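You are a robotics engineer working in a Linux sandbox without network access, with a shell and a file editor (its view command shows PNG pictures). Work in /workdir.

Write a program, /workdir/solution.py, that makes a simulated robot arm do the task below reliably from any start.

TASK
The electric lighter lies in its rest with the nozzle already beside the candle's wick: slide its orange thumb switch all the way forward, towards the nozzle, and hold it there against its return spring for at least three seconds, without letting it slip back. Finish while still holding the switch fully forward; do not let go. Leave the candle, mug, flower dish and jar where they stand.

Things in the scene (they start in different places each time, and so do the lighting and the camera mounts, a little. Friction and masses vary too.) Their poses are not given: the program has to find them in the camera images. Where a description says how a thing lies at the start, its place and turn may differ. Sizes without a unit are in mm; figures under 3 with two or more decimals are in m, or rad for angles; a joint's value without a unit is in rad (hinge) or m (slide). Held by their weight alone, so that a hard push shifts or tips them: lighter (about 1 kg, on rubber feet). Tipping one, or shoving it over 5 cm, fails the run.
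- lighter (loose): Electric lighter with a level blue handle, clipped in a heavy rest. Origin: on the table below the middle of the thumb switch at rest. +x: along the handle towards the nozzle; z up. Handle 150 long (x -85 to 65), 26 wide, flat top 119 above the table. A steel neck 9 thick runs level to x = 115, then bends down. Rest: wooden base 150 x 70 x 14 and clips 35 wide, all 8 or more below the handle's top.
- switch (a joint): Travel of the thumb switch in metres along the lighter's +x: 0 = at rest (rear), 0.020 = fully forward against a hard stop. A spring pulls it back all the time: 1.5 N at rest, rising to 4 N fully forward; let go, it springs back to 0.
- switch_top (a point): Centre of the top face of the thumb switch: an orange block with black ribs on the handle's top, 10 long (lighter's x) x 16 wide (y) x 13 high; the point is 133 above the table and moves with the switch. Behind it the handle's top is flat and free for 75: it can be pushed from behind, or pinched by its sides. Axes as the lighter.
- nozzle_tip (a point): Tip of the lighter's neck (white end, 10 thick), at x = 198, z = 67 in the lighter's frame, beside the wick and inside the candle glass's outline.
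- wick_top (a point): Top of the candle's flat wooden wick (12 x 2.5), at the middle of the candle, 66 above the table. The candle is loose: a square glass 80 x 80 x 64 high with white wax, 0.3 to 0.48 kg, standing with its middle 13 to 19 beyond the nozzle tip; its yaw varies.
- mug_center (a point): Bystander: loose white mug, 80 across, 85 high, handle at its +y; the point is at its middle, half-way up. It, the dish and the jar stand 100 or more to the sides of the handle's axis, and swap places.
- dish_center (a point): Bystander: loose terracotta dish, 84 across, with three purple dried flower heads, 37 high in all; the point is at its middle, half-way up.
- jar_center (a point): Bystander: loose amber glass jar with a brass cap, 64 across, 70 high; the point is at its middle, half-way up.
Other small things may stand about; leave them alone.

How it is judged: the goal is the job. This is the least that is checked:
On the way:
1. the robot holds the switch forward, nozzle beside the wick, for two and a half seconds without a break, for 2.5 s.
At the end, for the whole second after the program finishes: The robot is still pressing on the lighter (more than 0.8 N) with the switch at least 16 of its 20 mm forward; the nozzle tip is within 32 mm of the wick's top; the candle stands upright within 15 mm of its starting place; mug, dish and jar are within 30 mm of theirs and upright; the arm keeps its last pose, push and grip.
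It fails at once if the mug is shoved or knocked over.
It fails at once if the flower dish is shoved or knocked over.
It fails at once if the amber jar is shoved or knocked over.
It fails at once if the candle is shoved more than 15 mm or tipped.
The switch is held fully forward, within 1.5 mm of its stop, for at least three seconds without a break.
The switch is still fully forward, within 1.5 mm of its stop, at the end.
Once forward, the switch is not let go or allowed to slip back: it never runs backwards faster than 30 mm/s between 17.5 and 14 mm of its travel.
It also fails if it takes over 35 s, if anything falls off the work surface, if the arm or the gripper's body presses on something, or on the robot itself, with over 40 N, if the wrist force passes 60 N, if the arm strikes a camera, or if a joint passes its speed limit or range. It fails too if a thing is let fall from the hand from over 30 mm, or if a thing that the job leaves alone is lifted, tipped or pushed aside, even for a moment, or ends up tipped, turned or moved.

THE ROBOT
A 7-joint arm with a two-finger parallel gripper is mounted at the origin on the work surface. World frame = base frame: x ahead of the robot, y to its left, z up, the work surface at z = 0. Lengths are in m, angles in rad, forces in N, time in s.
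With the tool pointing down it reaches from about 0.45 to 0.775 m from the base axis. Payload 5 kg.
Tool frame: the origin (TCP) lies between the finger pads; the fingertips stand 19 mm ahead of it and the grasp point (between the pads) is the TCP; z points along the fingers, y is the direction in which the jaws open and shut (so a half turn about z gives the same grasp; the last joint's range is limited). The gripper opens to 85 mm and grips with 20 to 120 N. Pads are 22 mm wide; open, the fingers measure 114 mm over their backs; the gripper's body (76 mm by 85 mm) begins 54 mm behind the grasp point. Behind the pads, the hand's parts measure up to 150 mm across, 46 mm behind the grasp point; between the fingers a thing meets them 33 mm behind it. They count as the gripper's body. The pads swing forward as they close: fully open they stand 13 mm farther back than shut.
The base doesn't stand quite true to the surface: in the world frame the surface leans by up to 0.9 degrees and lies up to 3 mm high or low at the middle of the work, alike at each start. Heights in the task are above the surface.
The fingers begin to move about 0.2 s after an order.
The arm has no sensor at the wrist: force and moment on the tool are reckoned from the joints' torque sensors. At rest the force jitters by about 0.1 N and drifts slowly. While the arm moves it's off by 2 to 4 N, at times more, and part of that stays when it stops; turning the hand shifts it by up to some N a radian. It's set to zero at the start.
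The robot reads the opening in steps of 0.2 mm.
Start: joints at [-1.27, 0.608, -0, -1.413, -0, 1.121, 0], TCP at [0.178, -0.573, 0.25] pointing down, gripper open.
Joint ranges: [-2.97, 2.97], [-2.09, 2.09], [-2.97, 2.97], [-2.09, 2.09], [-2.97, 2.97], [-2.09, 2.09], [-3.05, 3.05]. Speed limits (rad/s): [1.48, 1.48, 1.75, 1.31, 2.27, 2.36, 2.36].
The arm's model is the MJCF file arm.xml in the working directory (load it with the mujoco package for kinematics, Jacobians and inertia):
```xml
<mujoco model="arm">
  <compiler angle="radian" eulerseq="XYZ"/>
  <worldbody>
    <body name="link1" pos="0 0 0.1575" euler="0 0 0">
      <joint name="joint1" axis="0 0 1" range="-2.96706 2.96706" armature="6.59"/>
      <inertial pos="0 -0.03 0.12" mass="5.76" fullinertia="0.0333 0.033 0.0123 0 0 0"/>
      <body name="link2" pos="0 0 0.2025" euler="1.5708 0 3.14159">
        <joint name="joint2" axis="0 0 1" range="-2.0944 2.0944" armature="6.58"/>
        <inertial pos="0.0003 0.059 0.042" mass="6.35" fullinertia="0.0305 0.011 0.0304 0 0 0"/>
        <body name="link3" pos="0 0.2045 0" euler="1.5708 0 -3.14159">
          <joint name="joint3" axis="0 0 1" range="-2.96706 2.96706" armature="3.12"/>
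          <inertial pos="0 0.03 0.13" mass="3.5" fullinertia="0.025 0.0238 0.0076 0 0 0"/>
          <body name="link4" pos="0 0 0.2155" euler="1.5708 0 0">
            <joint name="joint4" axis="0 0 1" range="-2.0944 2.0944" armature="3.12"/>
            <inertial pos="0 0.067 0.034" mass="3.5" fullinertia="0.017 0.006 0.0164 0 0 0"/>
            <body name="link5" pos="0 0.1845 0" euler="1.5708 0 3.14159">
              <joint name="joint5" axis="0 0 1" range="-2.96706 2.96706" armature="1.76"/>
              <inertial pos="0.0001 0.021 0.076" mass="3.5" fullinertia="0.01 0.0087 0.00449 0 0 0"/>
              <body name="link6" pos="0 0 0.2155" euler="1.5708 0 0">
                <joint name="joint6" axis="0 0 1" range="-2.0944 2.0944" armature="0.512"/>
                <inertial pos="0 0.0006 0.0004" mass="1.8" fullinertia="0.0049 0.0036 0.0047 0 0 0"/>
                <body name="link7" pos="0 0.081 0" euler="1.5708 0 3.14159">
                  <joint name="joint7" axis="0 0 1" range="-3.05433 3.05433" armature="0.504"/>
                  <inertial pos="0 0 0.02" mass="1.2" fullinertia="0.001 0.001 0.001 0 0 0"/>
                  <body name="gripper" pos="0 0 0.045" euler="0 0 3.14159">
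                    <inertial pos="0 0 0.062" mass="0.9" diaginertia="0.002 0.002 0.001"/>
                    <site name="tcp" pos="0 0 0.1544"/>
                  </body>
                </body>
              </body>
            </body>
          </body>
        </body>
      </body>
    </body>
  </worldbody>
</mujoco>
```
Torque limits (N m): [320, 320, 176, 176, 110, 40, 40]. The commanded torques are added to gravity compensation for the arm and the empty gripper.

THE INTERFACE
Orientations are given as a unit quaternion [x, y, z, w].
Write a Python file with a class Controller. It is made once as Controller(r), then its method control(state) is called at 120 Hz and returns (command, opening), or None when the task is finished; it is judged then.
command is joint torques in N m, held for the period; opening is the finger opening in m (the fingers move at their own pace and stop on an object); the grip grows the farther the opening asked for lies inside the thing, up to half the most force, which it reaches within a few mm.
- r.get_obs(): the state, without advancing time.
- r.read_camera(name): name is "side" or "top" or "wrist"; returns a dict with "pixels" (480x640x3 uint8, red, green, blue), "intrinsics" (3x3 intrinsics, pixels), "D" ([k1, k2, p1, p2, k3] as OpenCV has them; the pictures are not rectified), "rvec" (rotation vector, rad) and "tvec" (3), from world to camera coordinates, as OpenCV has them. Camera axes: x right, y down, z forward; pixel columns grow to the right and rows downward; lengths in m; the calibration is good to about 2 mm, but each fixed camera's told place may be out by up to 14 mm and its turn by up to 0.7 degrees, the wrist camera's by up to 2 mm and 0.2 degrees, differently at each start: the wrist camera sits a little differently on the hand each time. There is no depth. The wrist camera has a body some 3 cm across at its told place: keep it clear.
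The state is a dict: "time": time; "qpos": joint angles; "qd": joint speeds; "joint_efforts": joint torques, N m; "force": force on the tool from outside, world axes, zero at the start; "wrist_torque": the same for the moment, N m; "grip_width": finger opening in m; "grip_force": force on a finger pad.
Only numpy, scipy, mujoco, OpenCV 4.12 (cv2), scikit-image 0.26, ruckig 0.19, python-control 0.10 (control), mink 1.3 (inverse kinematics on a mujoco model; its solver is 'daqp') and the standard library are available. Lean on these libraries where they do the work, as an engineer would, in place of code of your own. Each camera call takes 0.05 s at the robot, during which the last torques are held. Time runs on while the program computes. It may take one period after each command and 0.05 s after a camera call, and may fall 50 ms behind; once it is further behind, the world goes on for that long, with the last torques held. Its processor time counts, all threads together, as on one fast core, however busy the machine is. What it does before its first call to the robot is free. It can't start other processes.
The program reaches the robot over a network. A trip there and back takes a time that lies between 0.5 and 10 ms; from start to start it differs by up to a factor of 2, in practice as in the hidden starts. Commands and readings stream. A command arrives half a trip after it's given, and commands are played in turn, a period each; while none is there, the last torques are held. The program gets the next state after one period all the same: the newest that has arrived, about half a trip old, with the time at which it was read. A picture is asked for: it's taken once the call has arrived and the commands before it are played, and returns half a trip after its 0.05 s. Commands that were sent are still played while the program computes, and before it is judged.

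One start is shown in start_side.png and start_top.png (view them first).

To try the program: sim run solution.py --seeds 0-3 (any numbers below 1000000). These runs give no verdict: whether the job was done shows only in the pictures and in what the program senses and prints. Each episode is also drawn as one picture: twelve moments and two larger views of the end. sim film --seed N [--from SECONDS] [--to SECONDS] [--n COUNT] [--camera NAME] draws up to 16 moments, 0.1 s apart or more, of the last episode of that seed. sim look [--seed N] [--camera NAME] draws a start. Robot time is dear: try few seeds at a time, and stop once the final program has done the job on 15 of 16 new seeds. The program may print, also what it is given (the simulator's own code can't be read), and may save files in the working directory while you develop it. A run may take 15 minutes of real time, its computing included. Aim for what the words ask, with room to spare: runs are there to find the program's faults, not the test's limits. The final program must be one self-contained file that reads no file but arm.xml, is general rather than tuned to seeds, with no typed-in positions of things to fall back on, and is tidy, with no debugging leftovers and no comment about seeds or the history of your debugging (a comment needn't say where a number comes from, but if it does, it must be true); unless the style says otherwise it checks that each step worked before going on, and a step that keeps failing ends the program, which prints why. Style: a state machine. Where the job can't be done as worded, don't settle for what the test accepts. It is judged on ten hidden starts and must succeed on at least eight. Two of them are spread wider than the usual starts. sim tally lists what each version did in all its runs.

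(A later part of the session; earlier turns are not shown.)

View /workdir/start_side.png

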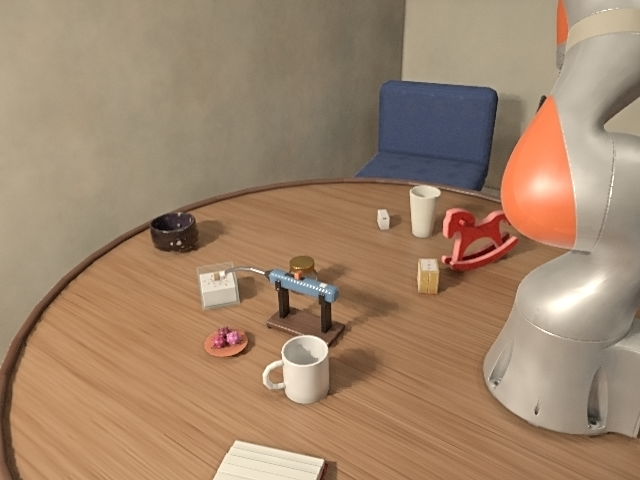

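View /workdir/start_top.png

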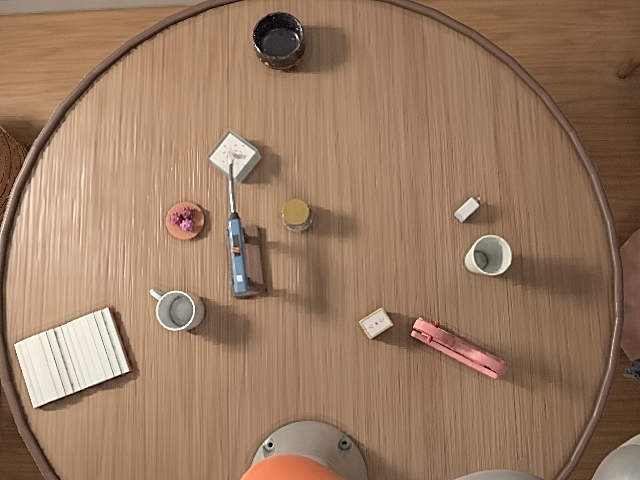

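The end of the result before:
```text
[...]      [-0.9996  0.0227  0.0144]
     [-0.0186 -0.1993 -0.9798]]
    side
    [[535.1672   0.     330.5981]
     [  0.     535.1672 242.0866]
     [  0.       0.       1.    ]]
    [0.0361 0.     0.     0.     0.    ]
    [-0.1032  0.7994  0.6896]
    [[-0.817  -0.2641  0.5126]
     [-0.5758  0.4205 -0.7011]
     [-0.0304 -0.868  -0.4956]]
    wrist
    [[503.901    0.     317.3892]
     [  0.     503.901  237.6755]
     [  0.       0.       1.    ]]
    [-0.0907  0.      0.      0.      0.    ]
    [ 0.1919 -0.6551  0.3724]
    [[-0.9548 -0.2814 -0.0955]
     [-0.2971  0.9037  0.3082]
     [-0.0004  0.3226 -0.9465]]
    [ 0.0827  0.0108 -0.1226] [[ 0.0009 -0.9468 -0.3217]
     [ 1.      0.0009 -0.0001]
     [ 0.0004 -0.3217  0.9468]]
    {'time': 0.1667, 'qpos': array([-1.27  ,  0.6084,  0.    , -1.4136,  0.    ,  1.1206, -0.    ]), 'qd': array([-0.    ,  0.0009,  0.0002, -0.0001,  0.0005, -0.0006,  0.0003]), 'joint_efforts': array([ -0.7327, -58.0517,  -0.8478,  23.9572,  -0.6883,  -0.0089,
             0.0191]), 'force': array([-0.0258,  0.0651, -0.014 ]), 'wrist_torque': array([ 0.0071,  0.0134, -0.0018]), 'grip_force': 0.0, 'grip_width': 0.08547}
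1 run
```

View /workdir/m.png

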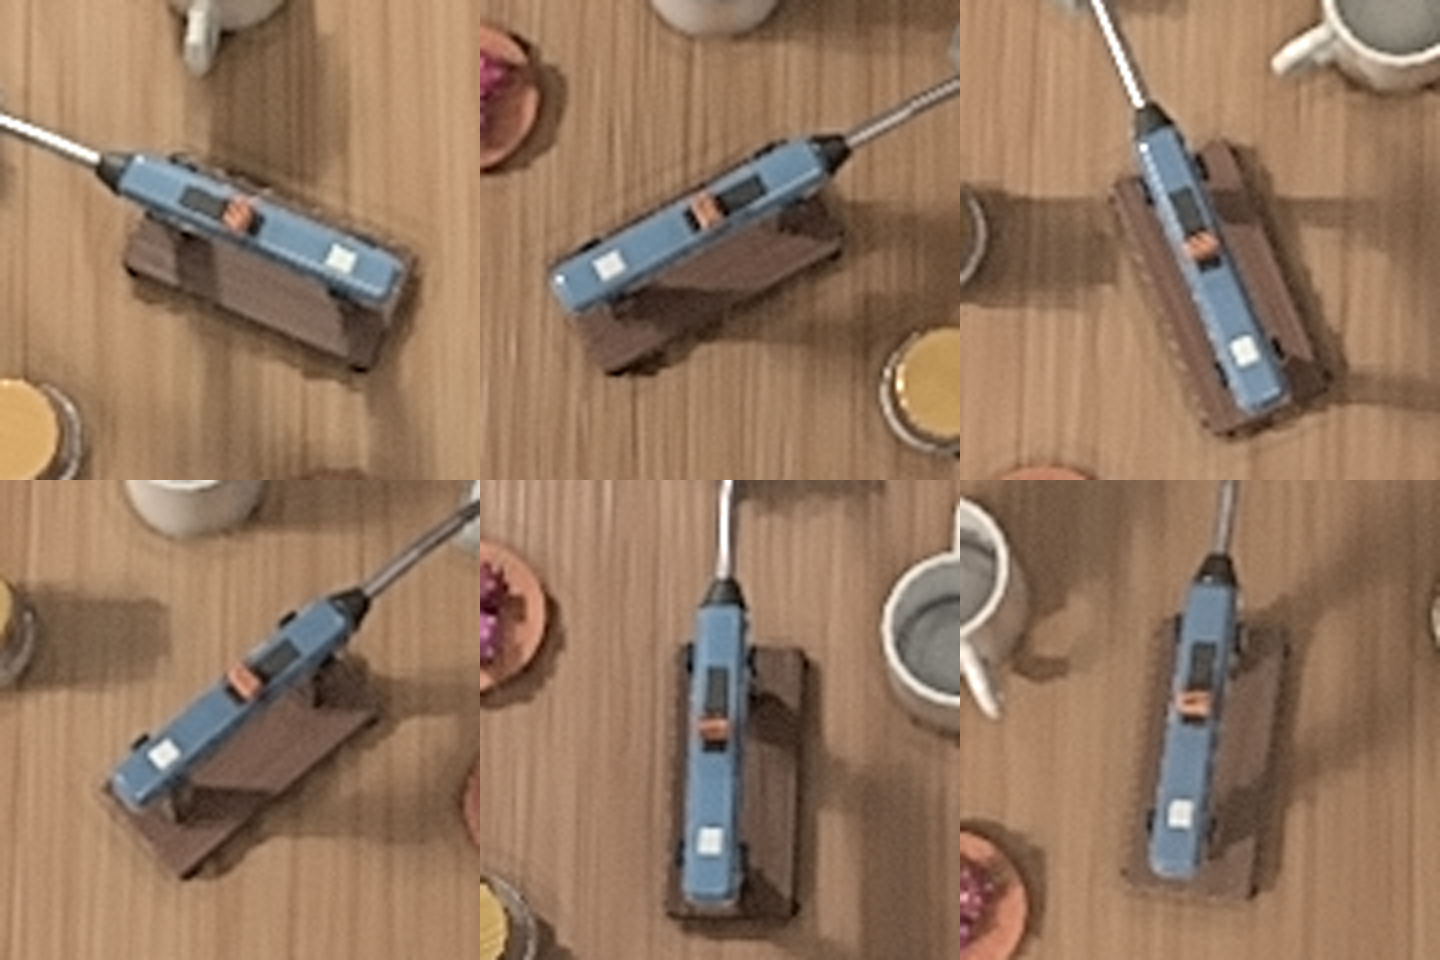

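```bash
cd /workdir; cat > dev/base.py <<'E'
import cv2, mink, mujoco, numpy as np, ruckig, pickle
DT=1/120
class Arm:
    SPEED = 0.6*np.array([1.48, 1.48, 1.75, 1.31, 2.27, 2.36, 2.36])
    TORQUE = 0.9*np.array([320, 320, 176, 176, 110, 40, 40])
    W=24.
    def __init__(self,q):
        self.model=mujoco.MjModel.from_xml_path('arm.xml'); self.data=mujoco.MjData(self.model)
        self.goal=np.array(q); self.traj=None; self.t0=0; self.bias=np.zeros(7); self.end=0
    def tcp(self,q):
        self.data.qpos[:]=q; mujoco.mj_kinematics(self.model,self.data)
        return self.data.site_xpos[0].copy(), self.data.site_xmat[0].reshape(3,3).copy()
    def solve(self,p,yaw):
        c,s=np.cos(yaw),np.sin(yaw); R=np.array([[c,s,0],[s,-c,0],[0,0,-1]])
        seed=self.goal.copy(); seed[0]=np.arctan2(p[1],p[0]); seed[[2,4]]=0; seed[6]=(seed[0]-yaw+np.pi)%(2*np.pi)-np.pi
        cfg=mink.Configuration(self.model,seed)
        task=mink.FrameTask('tcp','site',1.,.3); task.set_target(mink.SE3.from_rotation_and_translation(mink.SO3.from_matrix(R),p))
        post=mink.PostureTask(self.model,[0,0,1,0,0,0,0]); post.set_target(seed)
        for _ in range(20):
            cfg.integrate_inplace(mink.solve_ik(cfg,[task,post],1.,'daqp',1e-6),1.)
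            if np.linalg.norm(task.compute_error(cfg))<1e-5: break
        return cfg.q
    def move(self,q,t,dur=0):
        i=ruckig.InputParameter(7); i.current_position=self.goal; i.target_position=q
        d=np.abs(q-self.goal)
        i.max_velocity=self.SPEED if not dur else np.minimum(self.SPEED,d.max()/dur); i.max_acceleration=[2.]*7 if not dur else [min(2.,d.max()/dur/.25)]*7; i.max_jerk=[10.]*7
        i.synchronization=ruckig.Synchronization.Phase
        self.traj=ruckig.Trajectory(7); ruckig.Ruckig(7).calculate(i,self.traj); self.goal=q; self.t0=t; self.end=t+self.traj.duration
    def torque(self,s):
        if self.traj is None: q,v,a=self.goal,np.zeros(7),np.zeros(7)
        else: q,v,a=map(np.array,self.traj.at_time(min(max(s['time']-self.t0,0),self.traj.duration)))
        self.ref=q
        d=self.data; d.qpos[:]=s['qpos']; mujoco.mj_forward(self.model,d)
        e=q-s['qpos']; W=self.W
        self.bias=np.clip(self.bias+W*W*4*e*DT,-4,4)
        acc=a+W*W*e+1.6*W*(v-s['qd'])+self.bias
        tau=np.zeros(7); mujoco.mj_mulM(self.model,d,tau,acc)
        return np.clip(tau,-self.TORQUE,self.TORQUE)
def onplane(c,px,z):
    R=cv2.Rodrigues(np.array(c['rvec']))[0]; o=-R.T@c['tvec']
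    n=cv2.undistortPoints(np.array(px,float).reshape(-1,1,2),np.array(c['intrinsics']),np.array(c['D']))[:,0]
    d=np.c_[n,np.ones(len(n))]@R
    return o+d*((z-o[2])/d[:,2:])
E
cat dev/base.py > dev/p1.py; cat >> dev/p1.py <<'E'
def coarse(c,z=.119):
    h=cv2.cvtColor(c['pixels'],cv2.COLOR_RGB2HSV)
    b=cv2.inRange(h,(95,70,50),(115,255,255)); b=cv2.morphologyEx(b,cv2.MORPH_CLOSE,np.ones((5,5)))
    n,l,st,_=cv2.connectedComponentsWithStats(b); k=1+np.argmax(st[1:,4])
    P=onplane(c,np.argwhere(l==k)[:,::-1],z)[:,:2]
    (cx,cy),(w,hh),a=cv2.minAreaRect(P.astype('f4')); a=np.radians(a+(90 if w<hh else 0)); u=np.array([np.cos(a),np.sin(a)])
    if u[0]<0:u=-u
    print(cx,cy,w,hh,a)
    return np.array([cx,cy])+.01*u,u
class Controller:
    def __init__(s,r):
        s.r=r; s.arm=Arm(r.get_obs()['qpos']); s.g=s.go(); s.op=.085; s.log=[]; s.pics=[]
    def mv(s,p,yaw,dur=0):
        s.arm.move(s.arm.solve(np.array(p),yaw),s.s['time'],dur)
        while s.s['time']<s.arm.end+.5: yield
    def pic(s,n='wrist'):
        c=s.r.read_camera(n); c['q']=s.s['qpos']; s.pics.append(c); return c
    def go(s):
        o,u=coarse(s.pic('top')); yaw=np.arctan2(u[1],u[0]); yield
        yield from s.mv([*o,.25],yaw); o,u=coarse(s.pic()); yaw=np.arctan2(u[1],u[0]); yield
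        yield from s.mv([*(o-.06*u),.22],yaw); s.pic(); yield
        s.op=0
        yield from s.mv([*(o-.028*u),.175],yaw,1.); s.pic(); yield
        yield from s.mv([*(o-.028*u),.146],yaw,1.); s.pic(); yield
        yield from s.mv([*(o-.008*u),.146],yaw,3.); s.pic(); yield
        yield from s.mv([*(o-.001*u),.146],yaw,2.); s.pic(); yield
        yield from s.mv([*(o+.002*u),.146],yaw,1.); s.pic(); yield
        yield from s.mv([*(o+.006*u),.146],yaw,2.); s.pic(); s.pic('side'); yield
        pickle.dump((s.pics,s.log,o,u),open('dev/d1.pk','wb'))
    def control(s,st):
        s.s=st
        try: next(s.g)
        except StopIteration: return None
        tau=s.arm.torque(st)
        s.log.append((st,s.arm.tcp(st['qpos'])[0],s.arm.tcp(s.arm.ref)[0],tau,s.arm.ref))
        return tau,s.op
E
python - <<'E'
import sys; sys.path.insert(0,'dev')
from p1 import *
import time
a=Arm([-1.27, 0.608, -0, -1.413, -0, 1.121, 0])
c=pickle.load(open('dev/c0.pk','rb'))['top']; print(coarse(c))
t=time.time();q=a.solve(np.array([.5,.1,.25]),1.);print(time.time()-t,q,a.tcp(q)); a.move(q,0); print(a.end)
for i in range(1,7):
    c['pixels']=cv2.imread(f'pics/look_{i}.png')[:,:,::-1].copy(); coarse(c)
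E
```

```text
0.4803811311721802 0.02221136912703514 0.01074572466313839 0.002690228633582592 1.0810409357502975
(array([0.48508523, 0.03103585]), array([0.47041005, 0.88244795]))
0.0028700828552246094 [ 1.97395590e-01  4.20267396e-01 -1.50547305e-15 -1.71222784e+00
 -3.86793365e-06  1.00909476e+00 -8.02599130e-01] (array([0.5       , 0.1       , 0.24999999]), array([[ 5.40302306e-01,  8.41470985e-01,  2.79635739e-09],
       [ 8.41470985e-01, -5.40302306e-01,  5.59044505e-10],
       [ 1.98129807e-09,  2.05100057e-09, -1.00000000e+00]]))
2.296472511324161
0.4803811311721802 0.02221136912703514 0.01074572466313839 0.002690228633582592 1.0810409357502975
0.47658365964889526 0.059078484773635864 0.010884401388466358 0.02573227882385254 2.0212443256772805
0.416342169046402 0.008559644222259521 0.015666721388697624 0.004350512288510799 0.30574087999518434
0.5652776956558228 0.023197637870907784 0.014595572836697102 0.024529673159122467 2.3549295552535847
0.4554367959499359 0.10727213323116302 0.036281850188970566 0.015938403084874153 0.005003282820526467
Traceback (most recent call last):
  File "<stdin>", line 8, in <module>
  File "/workdir/dev/p1.py", line 47, in coarse
    n,l,st,_=cv2.connectedComponentsWithStats(b); k=1+np.argmax(st[1:,4])
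                                                      ~~~~~~~~~^^^^^^^^^^
ValueError: attempt to get argmax of an empty sequence
```

```bash
cd /workdir; python - <<'E'
import cv2,numpy as np
for i in range(1,7):
    im=cv2.imread(f'pics/look_{i}.png'); h=cv2.cvtColor(im,cv2.COLOR_BGR2HSV)
    m=(im[...,0].astype(int)-im[...,2]>20); m[:150]=0;m[330:]=0
    print(m.sum(),np.percentile(h[m],[5,50,95],axis=0).tolist(),np.median(im[m],0))
E
```

```text
461 [[101.0, 35.0, 127.0], [102.0, 54.0, 172.0], [103.0, 69.0, 195.0]] [172. 155. 132.]
471 [[102.0, 38.0, 115.0], [103.0, 61.0, 157.0], [104.0, 77.0, 168.5]] [157. 139. 114.]
441 [[103.0, 33.0, 130.0], [104.0, 55.0, 164.0], [106.0, 70.0, 194.0]] [164. 145. 124.]
372 [[103.0, 42.0, 103.65], [104.0, 64.0, 145.0], [105.0, 76.0, 154.45]] [145.  127.  106.5]
567 [[103.0, 37.0, 108.0], [104.0, 66.0, 160.0], [105.0, 82.69999999999993, 175.69999999999993]] [160. 139. 113.]
369 [[104.0, 38.0, 134.0], [105.0, 54.0, 152.0], [106.0, 64.0, 157.59999999999997]] [152. 135. 118.]
```

```bash
cd /workdir; sed -i 's/(95,70,50),(115,255,255)/(90,25,50),(120,255,255)/' dev/p1.py; for s in 7 8 9 10 11 12 13 14 15 16 17 18 19 20; do sim look --seed $s --camera top >/dev/null; done; ls pics; python - <<'E'
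import sys; sys.path.insert(0,'dev')
from p1 import *
c=pickle.load(open('dev/c0.pk','rb'))['top']
for i in [*range(1,7),*range(9,23)]:
    c['pixels']=cv2.imread(f'pics/look_{i}.png')[:,:,::-1].copy(); coarse(c)
E
```

```text
look_1.png
look_10.png
look_11.png
look_12.png
look_13.png
look_14.png
look_15.png
look_16.png
look_17.png
look_18.png
look_19.png
look_2.png
look_20.png
look_21.png
look_22.png
look_3.png
look_4.png
look_5.png
look_6.png
look_7.png
look_8.png
look_9.png
0.4680977761745453 0.005135539919137955 0.07311582565307617 0.026722289621829987 1.1612061458823448
0.4693019986152649 0.07187728583812714 0.02638285420835018 0.074526347219944 2.106831565341161
0.398891419172287 9.02414321899414e-05 0.07394498586654663 0.023817341774702072 0.3914800862887676
0.5557752847671509 0.035818129777908325 0.023460235446691513 0.07348930835723877 2.2995221558793495
0.43761730194091797 0.11073115468025208 0.027752136811614037 0.07579824328422546 3.1215351889979157
0.47807997465133667 0.04518835246562958 0.02220877632498741 0.07301630079746246 3.0236622878827952
0.40505436062812805 0.029025685042142868 0.028054531663656235 0.07522495090961456 2.422010921266182
0.3959294259548187 0.03324846550822258 0.07443835586309433 0.022142669185996056 0.09914952067316367
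0.44304564595222473 -0.08793183416128159 0.07443614304065704 0.025375019758939743 0.5235940817768776
0.528737485408783 0.019191239029169083 0.02190341241657734 0.07139503210783005 2.314686794337506
0.4150213897228241 0.07315374165773392 0.026699120178818703 0.07098424434661865 2.0214395353851833
0.525891900062561 0.2186345010995865 0.025652261450886726 0.14878693222999573 2.5260423824021103
0.4402020275592804 0.09133502095937729 0.023761730641126633 0.07395903766155243 3.1402546814581376
0.5181148648262024 0.013792076148092747 0.07795833051204681 0.02589481882750988 0.3171434705184676
0.5244280695915222 0.12748141586780548 0.015778837725520134 0.037515874952077866 2.0244063967080725
0.4645974040031433 -0.061795443296432495 0.021020837128162384 0.07587051391601562 2.5761970294213
0.46686965227127075 -0.12806423008441925 0.024678727611899376 0.07824891060590744 3.0511696793080603
0.3931797742843628 0.19424262642860413 0.02083497866988182 0.07223508507013321 2.2272239901864235
0.4673094153404236 0.21692593395709991 0.02184024453163147 0.072444386780262 2.3601276462272556
0.45312434434890747 -0.05615770444273949 0.07737953215837479 0.027258597314357758 0.21568412365285097
```

```bash
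cd /workdir; sed -i 's/np.ones((5,5))/np.ones((21,21) if c["tvec"][2]>1 else (91,91),np.uint8)/' dev/p1.py; python - <<'E'
import sys; sys.path.insert(0,'dev')
from p1 import *
c=pickle.load(open('dev/c0.pk','rb'))['top'];print(c['tvec'])
for i in [*range(1,7),*range(9,23)]:
    c['pixels']=cv2.imread(f'pics/look_{i}.png')[:,:,::-1].copy(); coarse(c)
E
sed -i 's/\[\*(o-.028\*u),.175\]/[*(o-.028*u),.175]/' dev/p1.py; sim run dev/p1.py --seeds 1
```

```text
[-0.01645652  0.51706799  1.15966636]
0.4845123887062073 0.038299378007650375 0.146872878074646 0.026767078787088394 1.1278818780041289
0.48525986075401306 0.03934222459793091 0.02646739035844803 0.146711528301239 2.0481822999719728
0.43373483419418335 0.013574551790952682 0.14873866736888885 0.024705998599529266 0.3690613299163716
0.5576574206352234 0.03370952606201172 0.023460235446691513 0.07914222776889801 2.2995221558793495
0.47438162565231323 0.10895373672246933 0.027784453704953194 0.1495991200208664 3.1029453924827815
0.5145530700683594 0.03933853656053543 0.022639112547039986 0.1469823569059372 2.9966711502348424
0.43113118410110474 0.0026880092918872833 0.027994520962238312 0.1492764800786972 2.3721426306432027
0.4336118996143341 0.036499470472335815 0.14997492730617523 0.024692635983228683 0.06546501032324399
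0.4445328414440155 -0.08707321435213089 0.07787064462900162 0.025375019758939743 0.5235941483559049
0.5316372513771057 0.016040083020925522 0.02190341241657734 0.07995977997779846 2.314686794337506
0.4300518333911896 0.03973187133669853 0.02668922394514084 0.14426106214523315 2.0010154200902295
0.525891900062561 0.2186345010995865 0.025652261450886726 0.14878693222999573 2.5260423824021103
0.47699129581451416 0.08931244164705276 0.024313366040587425 0.14757955074310303 3.103367370357504
0.5522897243499756 0.027632612735033035 0.15220201015472412 0.025943698361516 0.36601727021138375
0.518743097782135 0.13914255797863007 0.015778837725520134 0.07240485399961472 2.0244063967080725
0.465767502784729 -0.06253788620233536 0.021020837128162384 0.07864207029342651 2.5761970294213
0.5021153688430786 -0.13139253854751587 0.02472018264234066 0.14907632768154144 3.0489021307979125
0.41479143500328064 0.16468213498592377 0.024941211566329002 0.14526106417179108 2.243891184131603
0.4693255126476288 0.2149256467819214 0.02184024453163147 0.07812441885471344 2.3601276462272556
0.4883144497871399 -0.045774977654218674 0.15081530809402466 0.027402712032198906 0.2644857849697396
seed 1: ran (20.67 s, 0.07 s of it while the program computed)
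  peaks (forces smoothed over 0.04 s; joint_speed as a share of its limit): {'wrist_N': 11.97, 'joint_speed': 0.6}
  printed:
    0.4845123887062073 0.038299378007650375 0.146872878074646 0.026767078787088394 1.1278818780041289
    0.49360692501068115 0.02238655835390091 0.14307427406311035 0.02698938548564911 1.150121270477108
seed 1 drawn, picture: /workdir/pics/film_2_1.png
1 run
```

```bash
cd /workdir; cat > dev/pl.py <<'E'
import pickle,numpy as np,cv2,sys,matplotlib; matplotlib.use('Agg'); import matplotlib.pyplot as plt
pics,log,o,u=pickle.load(open(sys.argv[1],'rb'))
I=[c['pixels'][:,:,::-1] for c in pics[1:]]
while len(I)%3: I.append(0*I[0])
cv2.imwrite('m.png',np.vstack([np.hstack(I[i:i+3]) for i in range(0,len(I),3)]))
t=np.array([l[0]['time'] for l in log]);R=np.array([[*u,0],[-u[1],u[0],0],[0,0,1]])
F=np.array([l[0]['force'] for l in log])@R.T;P=np.array([l[1] for l in log]);Q=np.array([l[2] for l in log])
f,a=plt.subplots(4,figsize=(16,12),sharex=True);a[0].plot(t,F);a[1].plot(t,(P-Q)@R.T*1e3);a[1].set_ylim(-1,1);a[2].plot(t,(P[:,:2]-o)@u*1e3);a[2].set_ylim(-40,20);a[3].plot(t,[l[0]['qd'] for l in log]);a[3].set_ylim(-.05,.05)
[x.grid() for x in a];plt.tight_layout();plt.savefig('p.png')
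E
python dev/pl.py dev/d1.pk
```

View /workdir/m.png

View /workdir/p.png

View /workdir/pics/film_2_1.png

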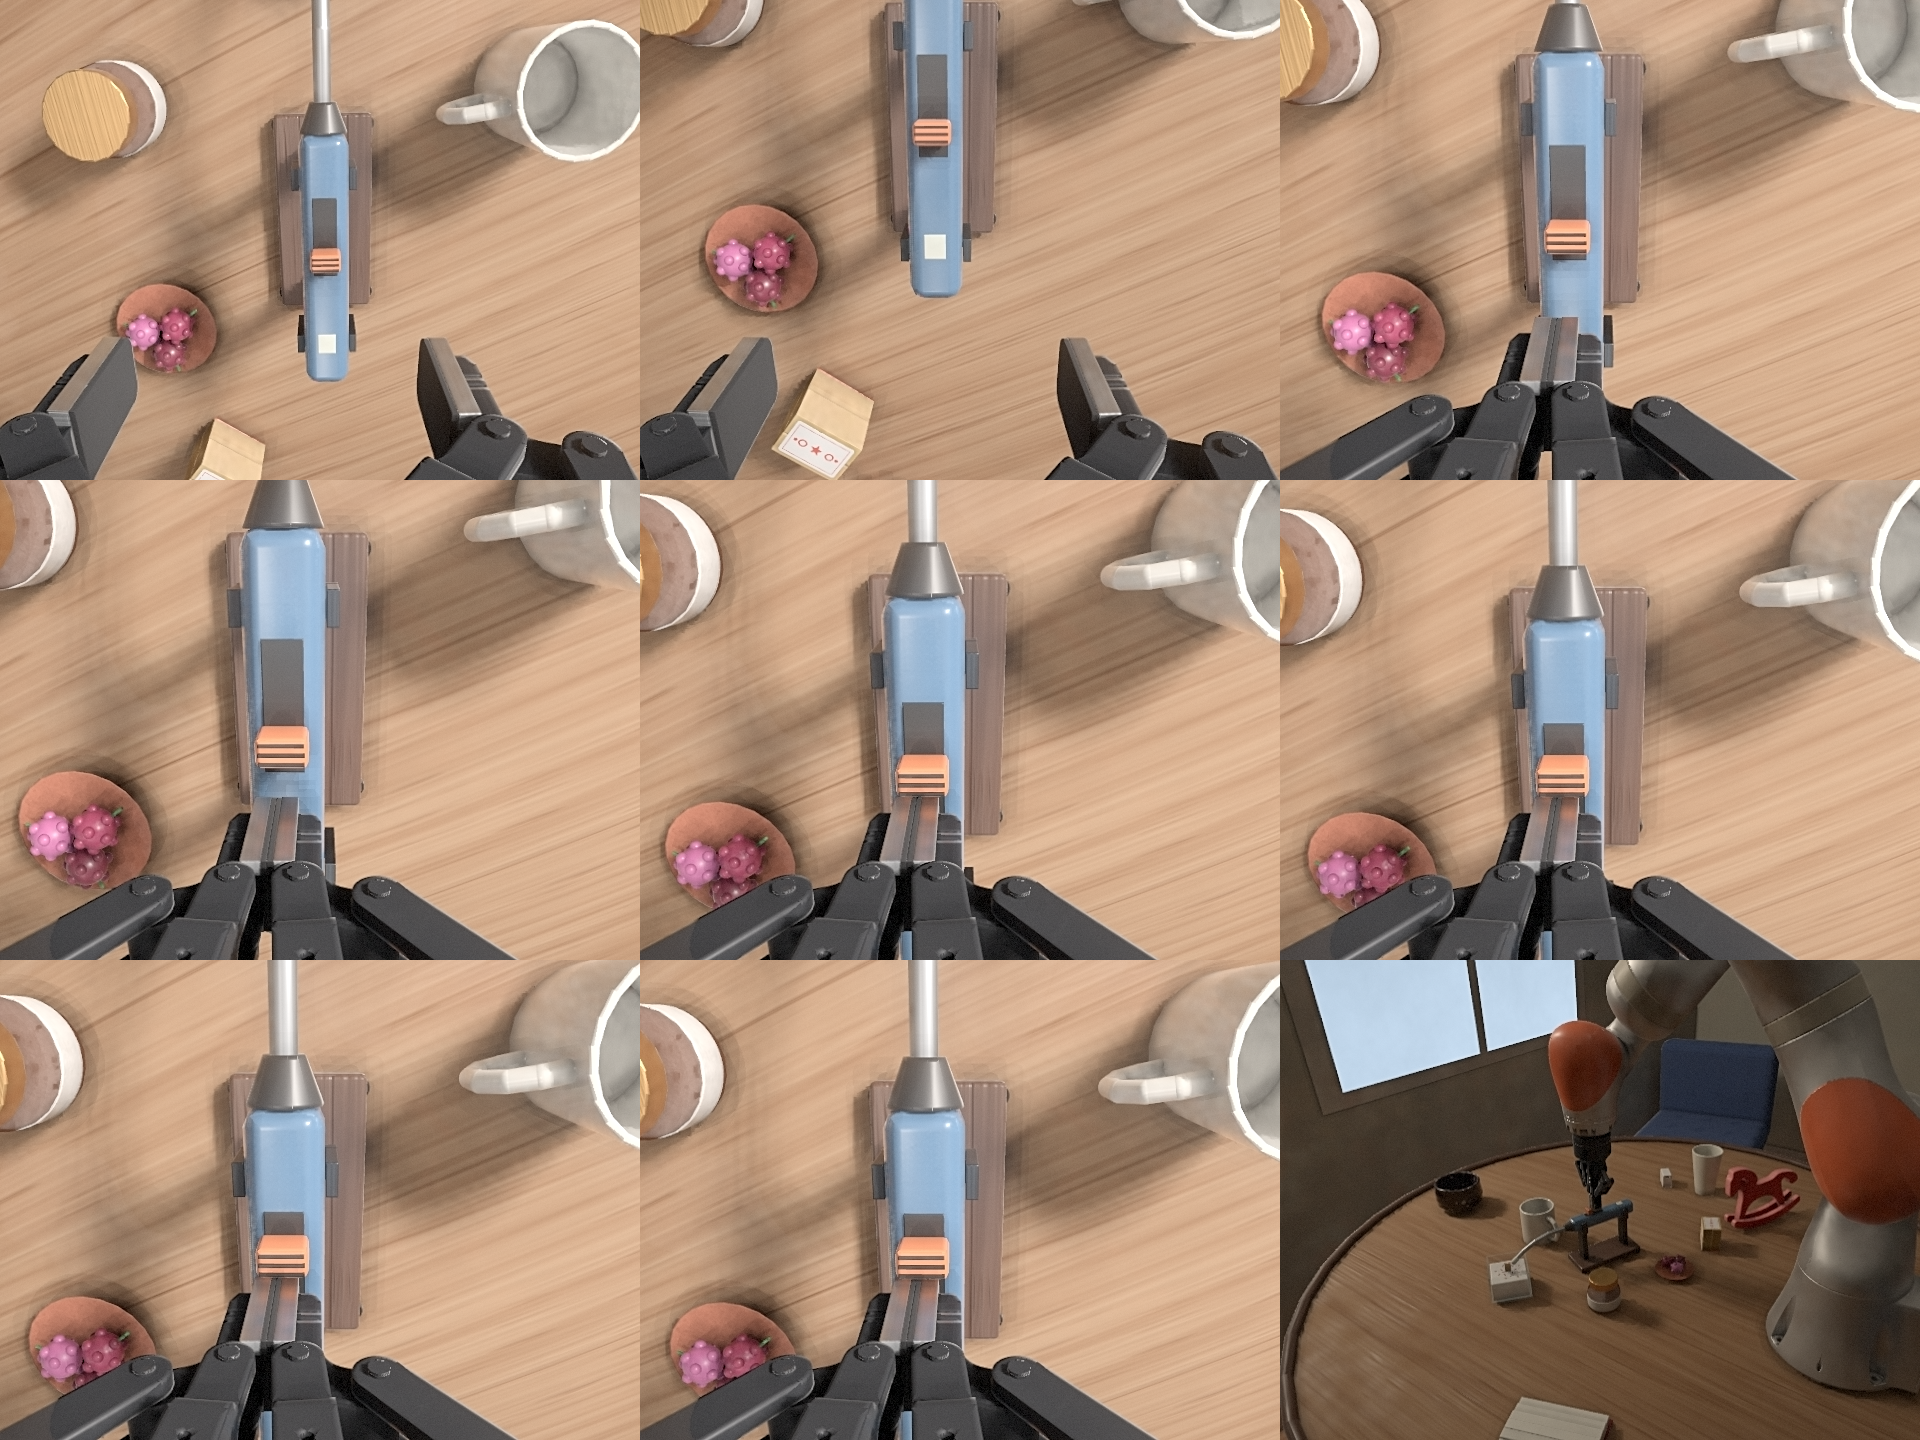

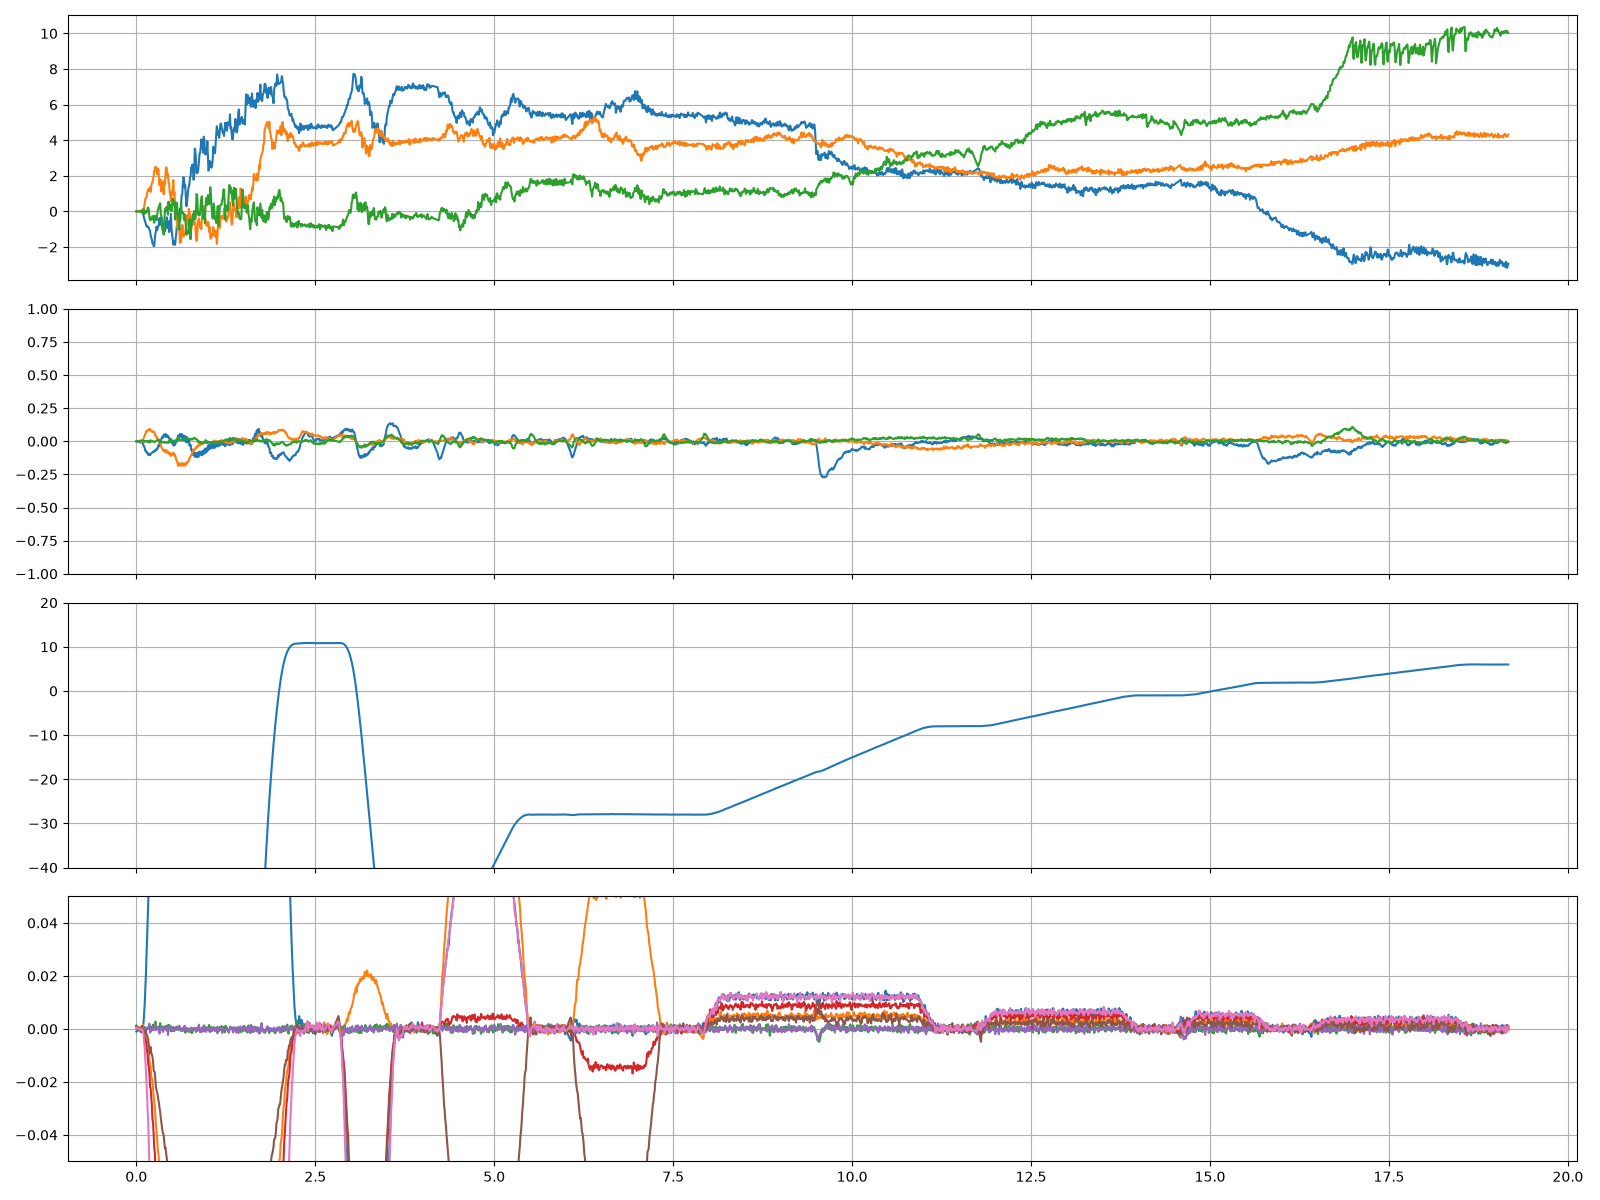

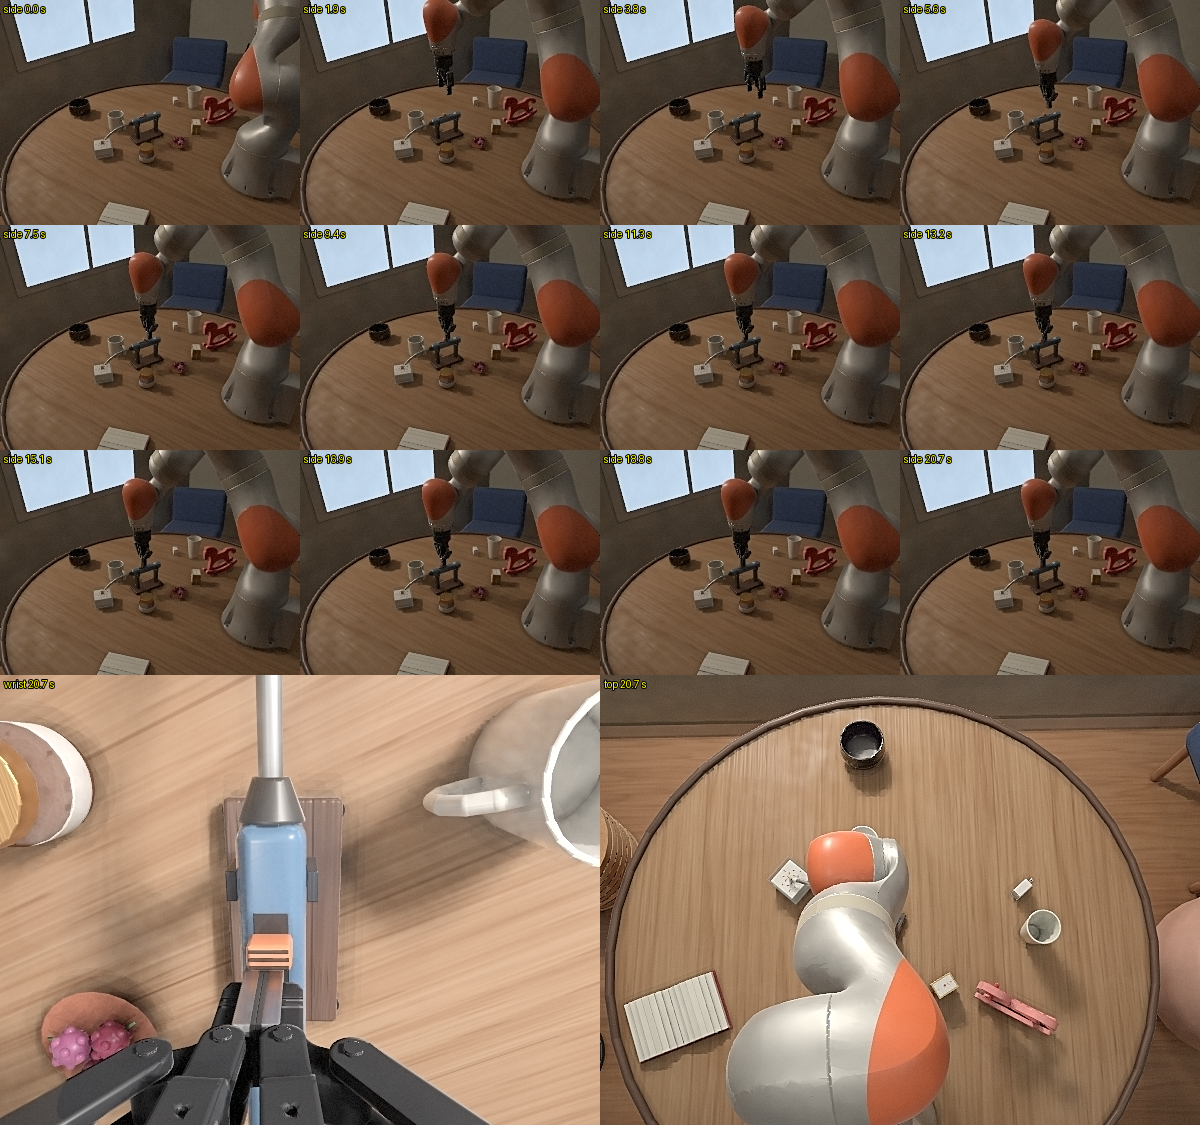

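```bash
cd /workdir; cat > dev/rect.py <<'E'
import sys; sys.path.insert(0,'dev')
from base import *
pics,log,o,u=pickle.load(open('dev/d1.pk','rb'))
v=np.array([-u[1],u[0]])
def rect(c,z,res=.00025):
    X,Y=np.meshgrid(np.arange(-.09,.075,res),np.arange(-.02,.02,res),indexing='ij')
    P=np.dstack([o[0]+X*u[0]+Y*v[0],o[1]+X*u[1]+Y*v[1],0*X+z])
    px=cv2.projectPoints(P.reshape(-1,3),c['rvec'],c['tvec'],c['intrinsics'],c['D'])[0].reshape(*X.shape,2).astype('f4')
    return cv2.remap(c['pixels'],px,None,cv2.INTER_LINEAR)
I=[rect(c,.119) for c in pics[1:9]]
cv2.imwrite('m.png',cv2.resize(np.hstack(I)[::-1,:,::-1],None,fx=1.5,fy=1.5))
np.set_printoptions(linewidth=200)
for k in (0,3,6):
  im=I[k][:,70:90].mean(1).astype(int)
  print(k,[(round(-90+i*.25,2),*im[i].tolist()) for i in range(280,520,6)])
E
python dev/rect.py
```

View /workdir/m.png

```text
0 [(-20.0, 149, 170, 191), (-18.5, 146, 167, 188), (-17.0, 138, 157, 177), (-15.5, 135, 146, 159), (-14.0, 82, 76, 76), (-12.5, 133, 107, 97), (-11.0, 214, 164, 141), (-9.5, 205, 150, 125), (-8.0, 173, 121, 96), (-6.5, 236, 180, 153), (-5.0, 184, 129, 103), (-3.5, 255, 187, 150), (-2.0, 233, 154, 117), (-0.5, 224, 150, 118), (1.0, 176, 127, 107), (2.5, 96, 76, 69), (4.0, 95, 84, 81), (5.5, 102, 92, 89), (7.0, 106, 97, 94), (8.5, 107, 100, 97), (10.0, 108, 101, 99), (11.5, 109, 103, 101), (13.0, 109, 104, 102), (14.5, 113, 107, 106), (16.0, 113, 109, 107), (17.5, 113, 108, 107), (19.0, 113, 108, 107), (20.5, 113, 108, 107), (22.0, 112, 108, 107), (23.5, 112, 108, 107), (25.0, 112, 109, 108), (26.5, 110, 107, 106), (28.0, 103, 106, 111), (29.5, 156, 175, 194), (31.0, 146, 173, 199), (32.5, 145, 172, 199), (34.0, 146, 174, 200), (35.5, 146, 174, 200), (37.0, 147, 175, 202), (38.5, 145, 174, 201)]
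3 [(-20.0, 138, 155, 174), (-18.5, 132, 149, 168), (-17.0, 139, 157, 177), (-15.5, 138, 153, 170), (-14.0, 91, 82, 81), (-12.5, 117, 96, 88), (-11.0, 254, 200, 167), (-9.5, 104, 71, 52), (-8.0, 219, 165, 137), (-6.5, 225, 174, 148), (-5.0, 177, 139, 117), (-3.5, 255, 197, 152), (-2.0, 253, 172, 130), (-0.5, 246, 162, 125), (1.0, 206, 151, 128), (2.5, 106, 90, 86), (4.0, 106, 93, 89), (5.5, 108, 96, 92), (7.0, 114, 104, 101), (8.5, 114, 106, 103), (10.0, 117, 109, 107), (11.5, 115, 108, 106), (13.0, 115, 109, 108), (14.5, 116, 111, 110), (16.0, 116, 112, 111), (17.5, 116, 112, 112), (19.0, 116, 113, 113), (20.5, 116, 114, 114), (22.0, 117, 115, 115), (23.5, 117, 115, 116), (25.0, 118, 117, 117), (26.5, 120, 119, 119), (28.0, 116, 119, 122), (29.5, 159, 184, 208), (31.0, 157, 184, 211), (32.5, 157, 185, 212), (34.0, 159, 187, 214), (35.5, 161, 188, 215), (37.0, 162, 189, 216), (38.5, 164, 190, 216)]
6 [(-20.0, 83, 80, 80), (-18.5, 162, 153, 155), (-17.0, 157, 146, 149), (-15.5, 151, 142, 147), (-14.0, 152, 142, 147), (-12.5, 158, 145, 149), (-11.0, 162, 146, 150), (-9.5, 158, 142, 145), (-8.0, 155, 137, 139), (-6.5, 155, 134, 133), (-5.0, 151, 128, 127), (-3.5, 153, 126, 123), (-2.0, 163, 125, 115), (-0.5, 167, 122, 105), (1.0, 153, 111, 93), (2.5, 132, 98, 85), (4.0, 111, 85, 76), (5.5, 98, 75, 67), (7.0, 105, 84, 74), (8.5, 245, 177, 147), (10.0, 129, 101, 87), (11.5, 252, 192, 160), (13.0, 120, 88, 70), (14.5, 240, 193, 163), (16.0, 255, 193, 148), (17.5, 254, 172, 130), (19.0, 249, 163, 124), (20.5, 230, 159, 127), (22.0, 103, 84, 77), (23.5, 101, 90, 87), (25.0, 104, 93, 90), (26.5, 111, 101, 99), (28.0, 115, 109, 108), (29.5, 166, 182, 200), (31.0, 154, 181, 208), (32.5, 152, 180, 207), (34.0, 154, 182, 209), (35.5, 154, 182, 210), (37.0, 154, 183, 210), (38.5, 153, 182, 210)]
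```

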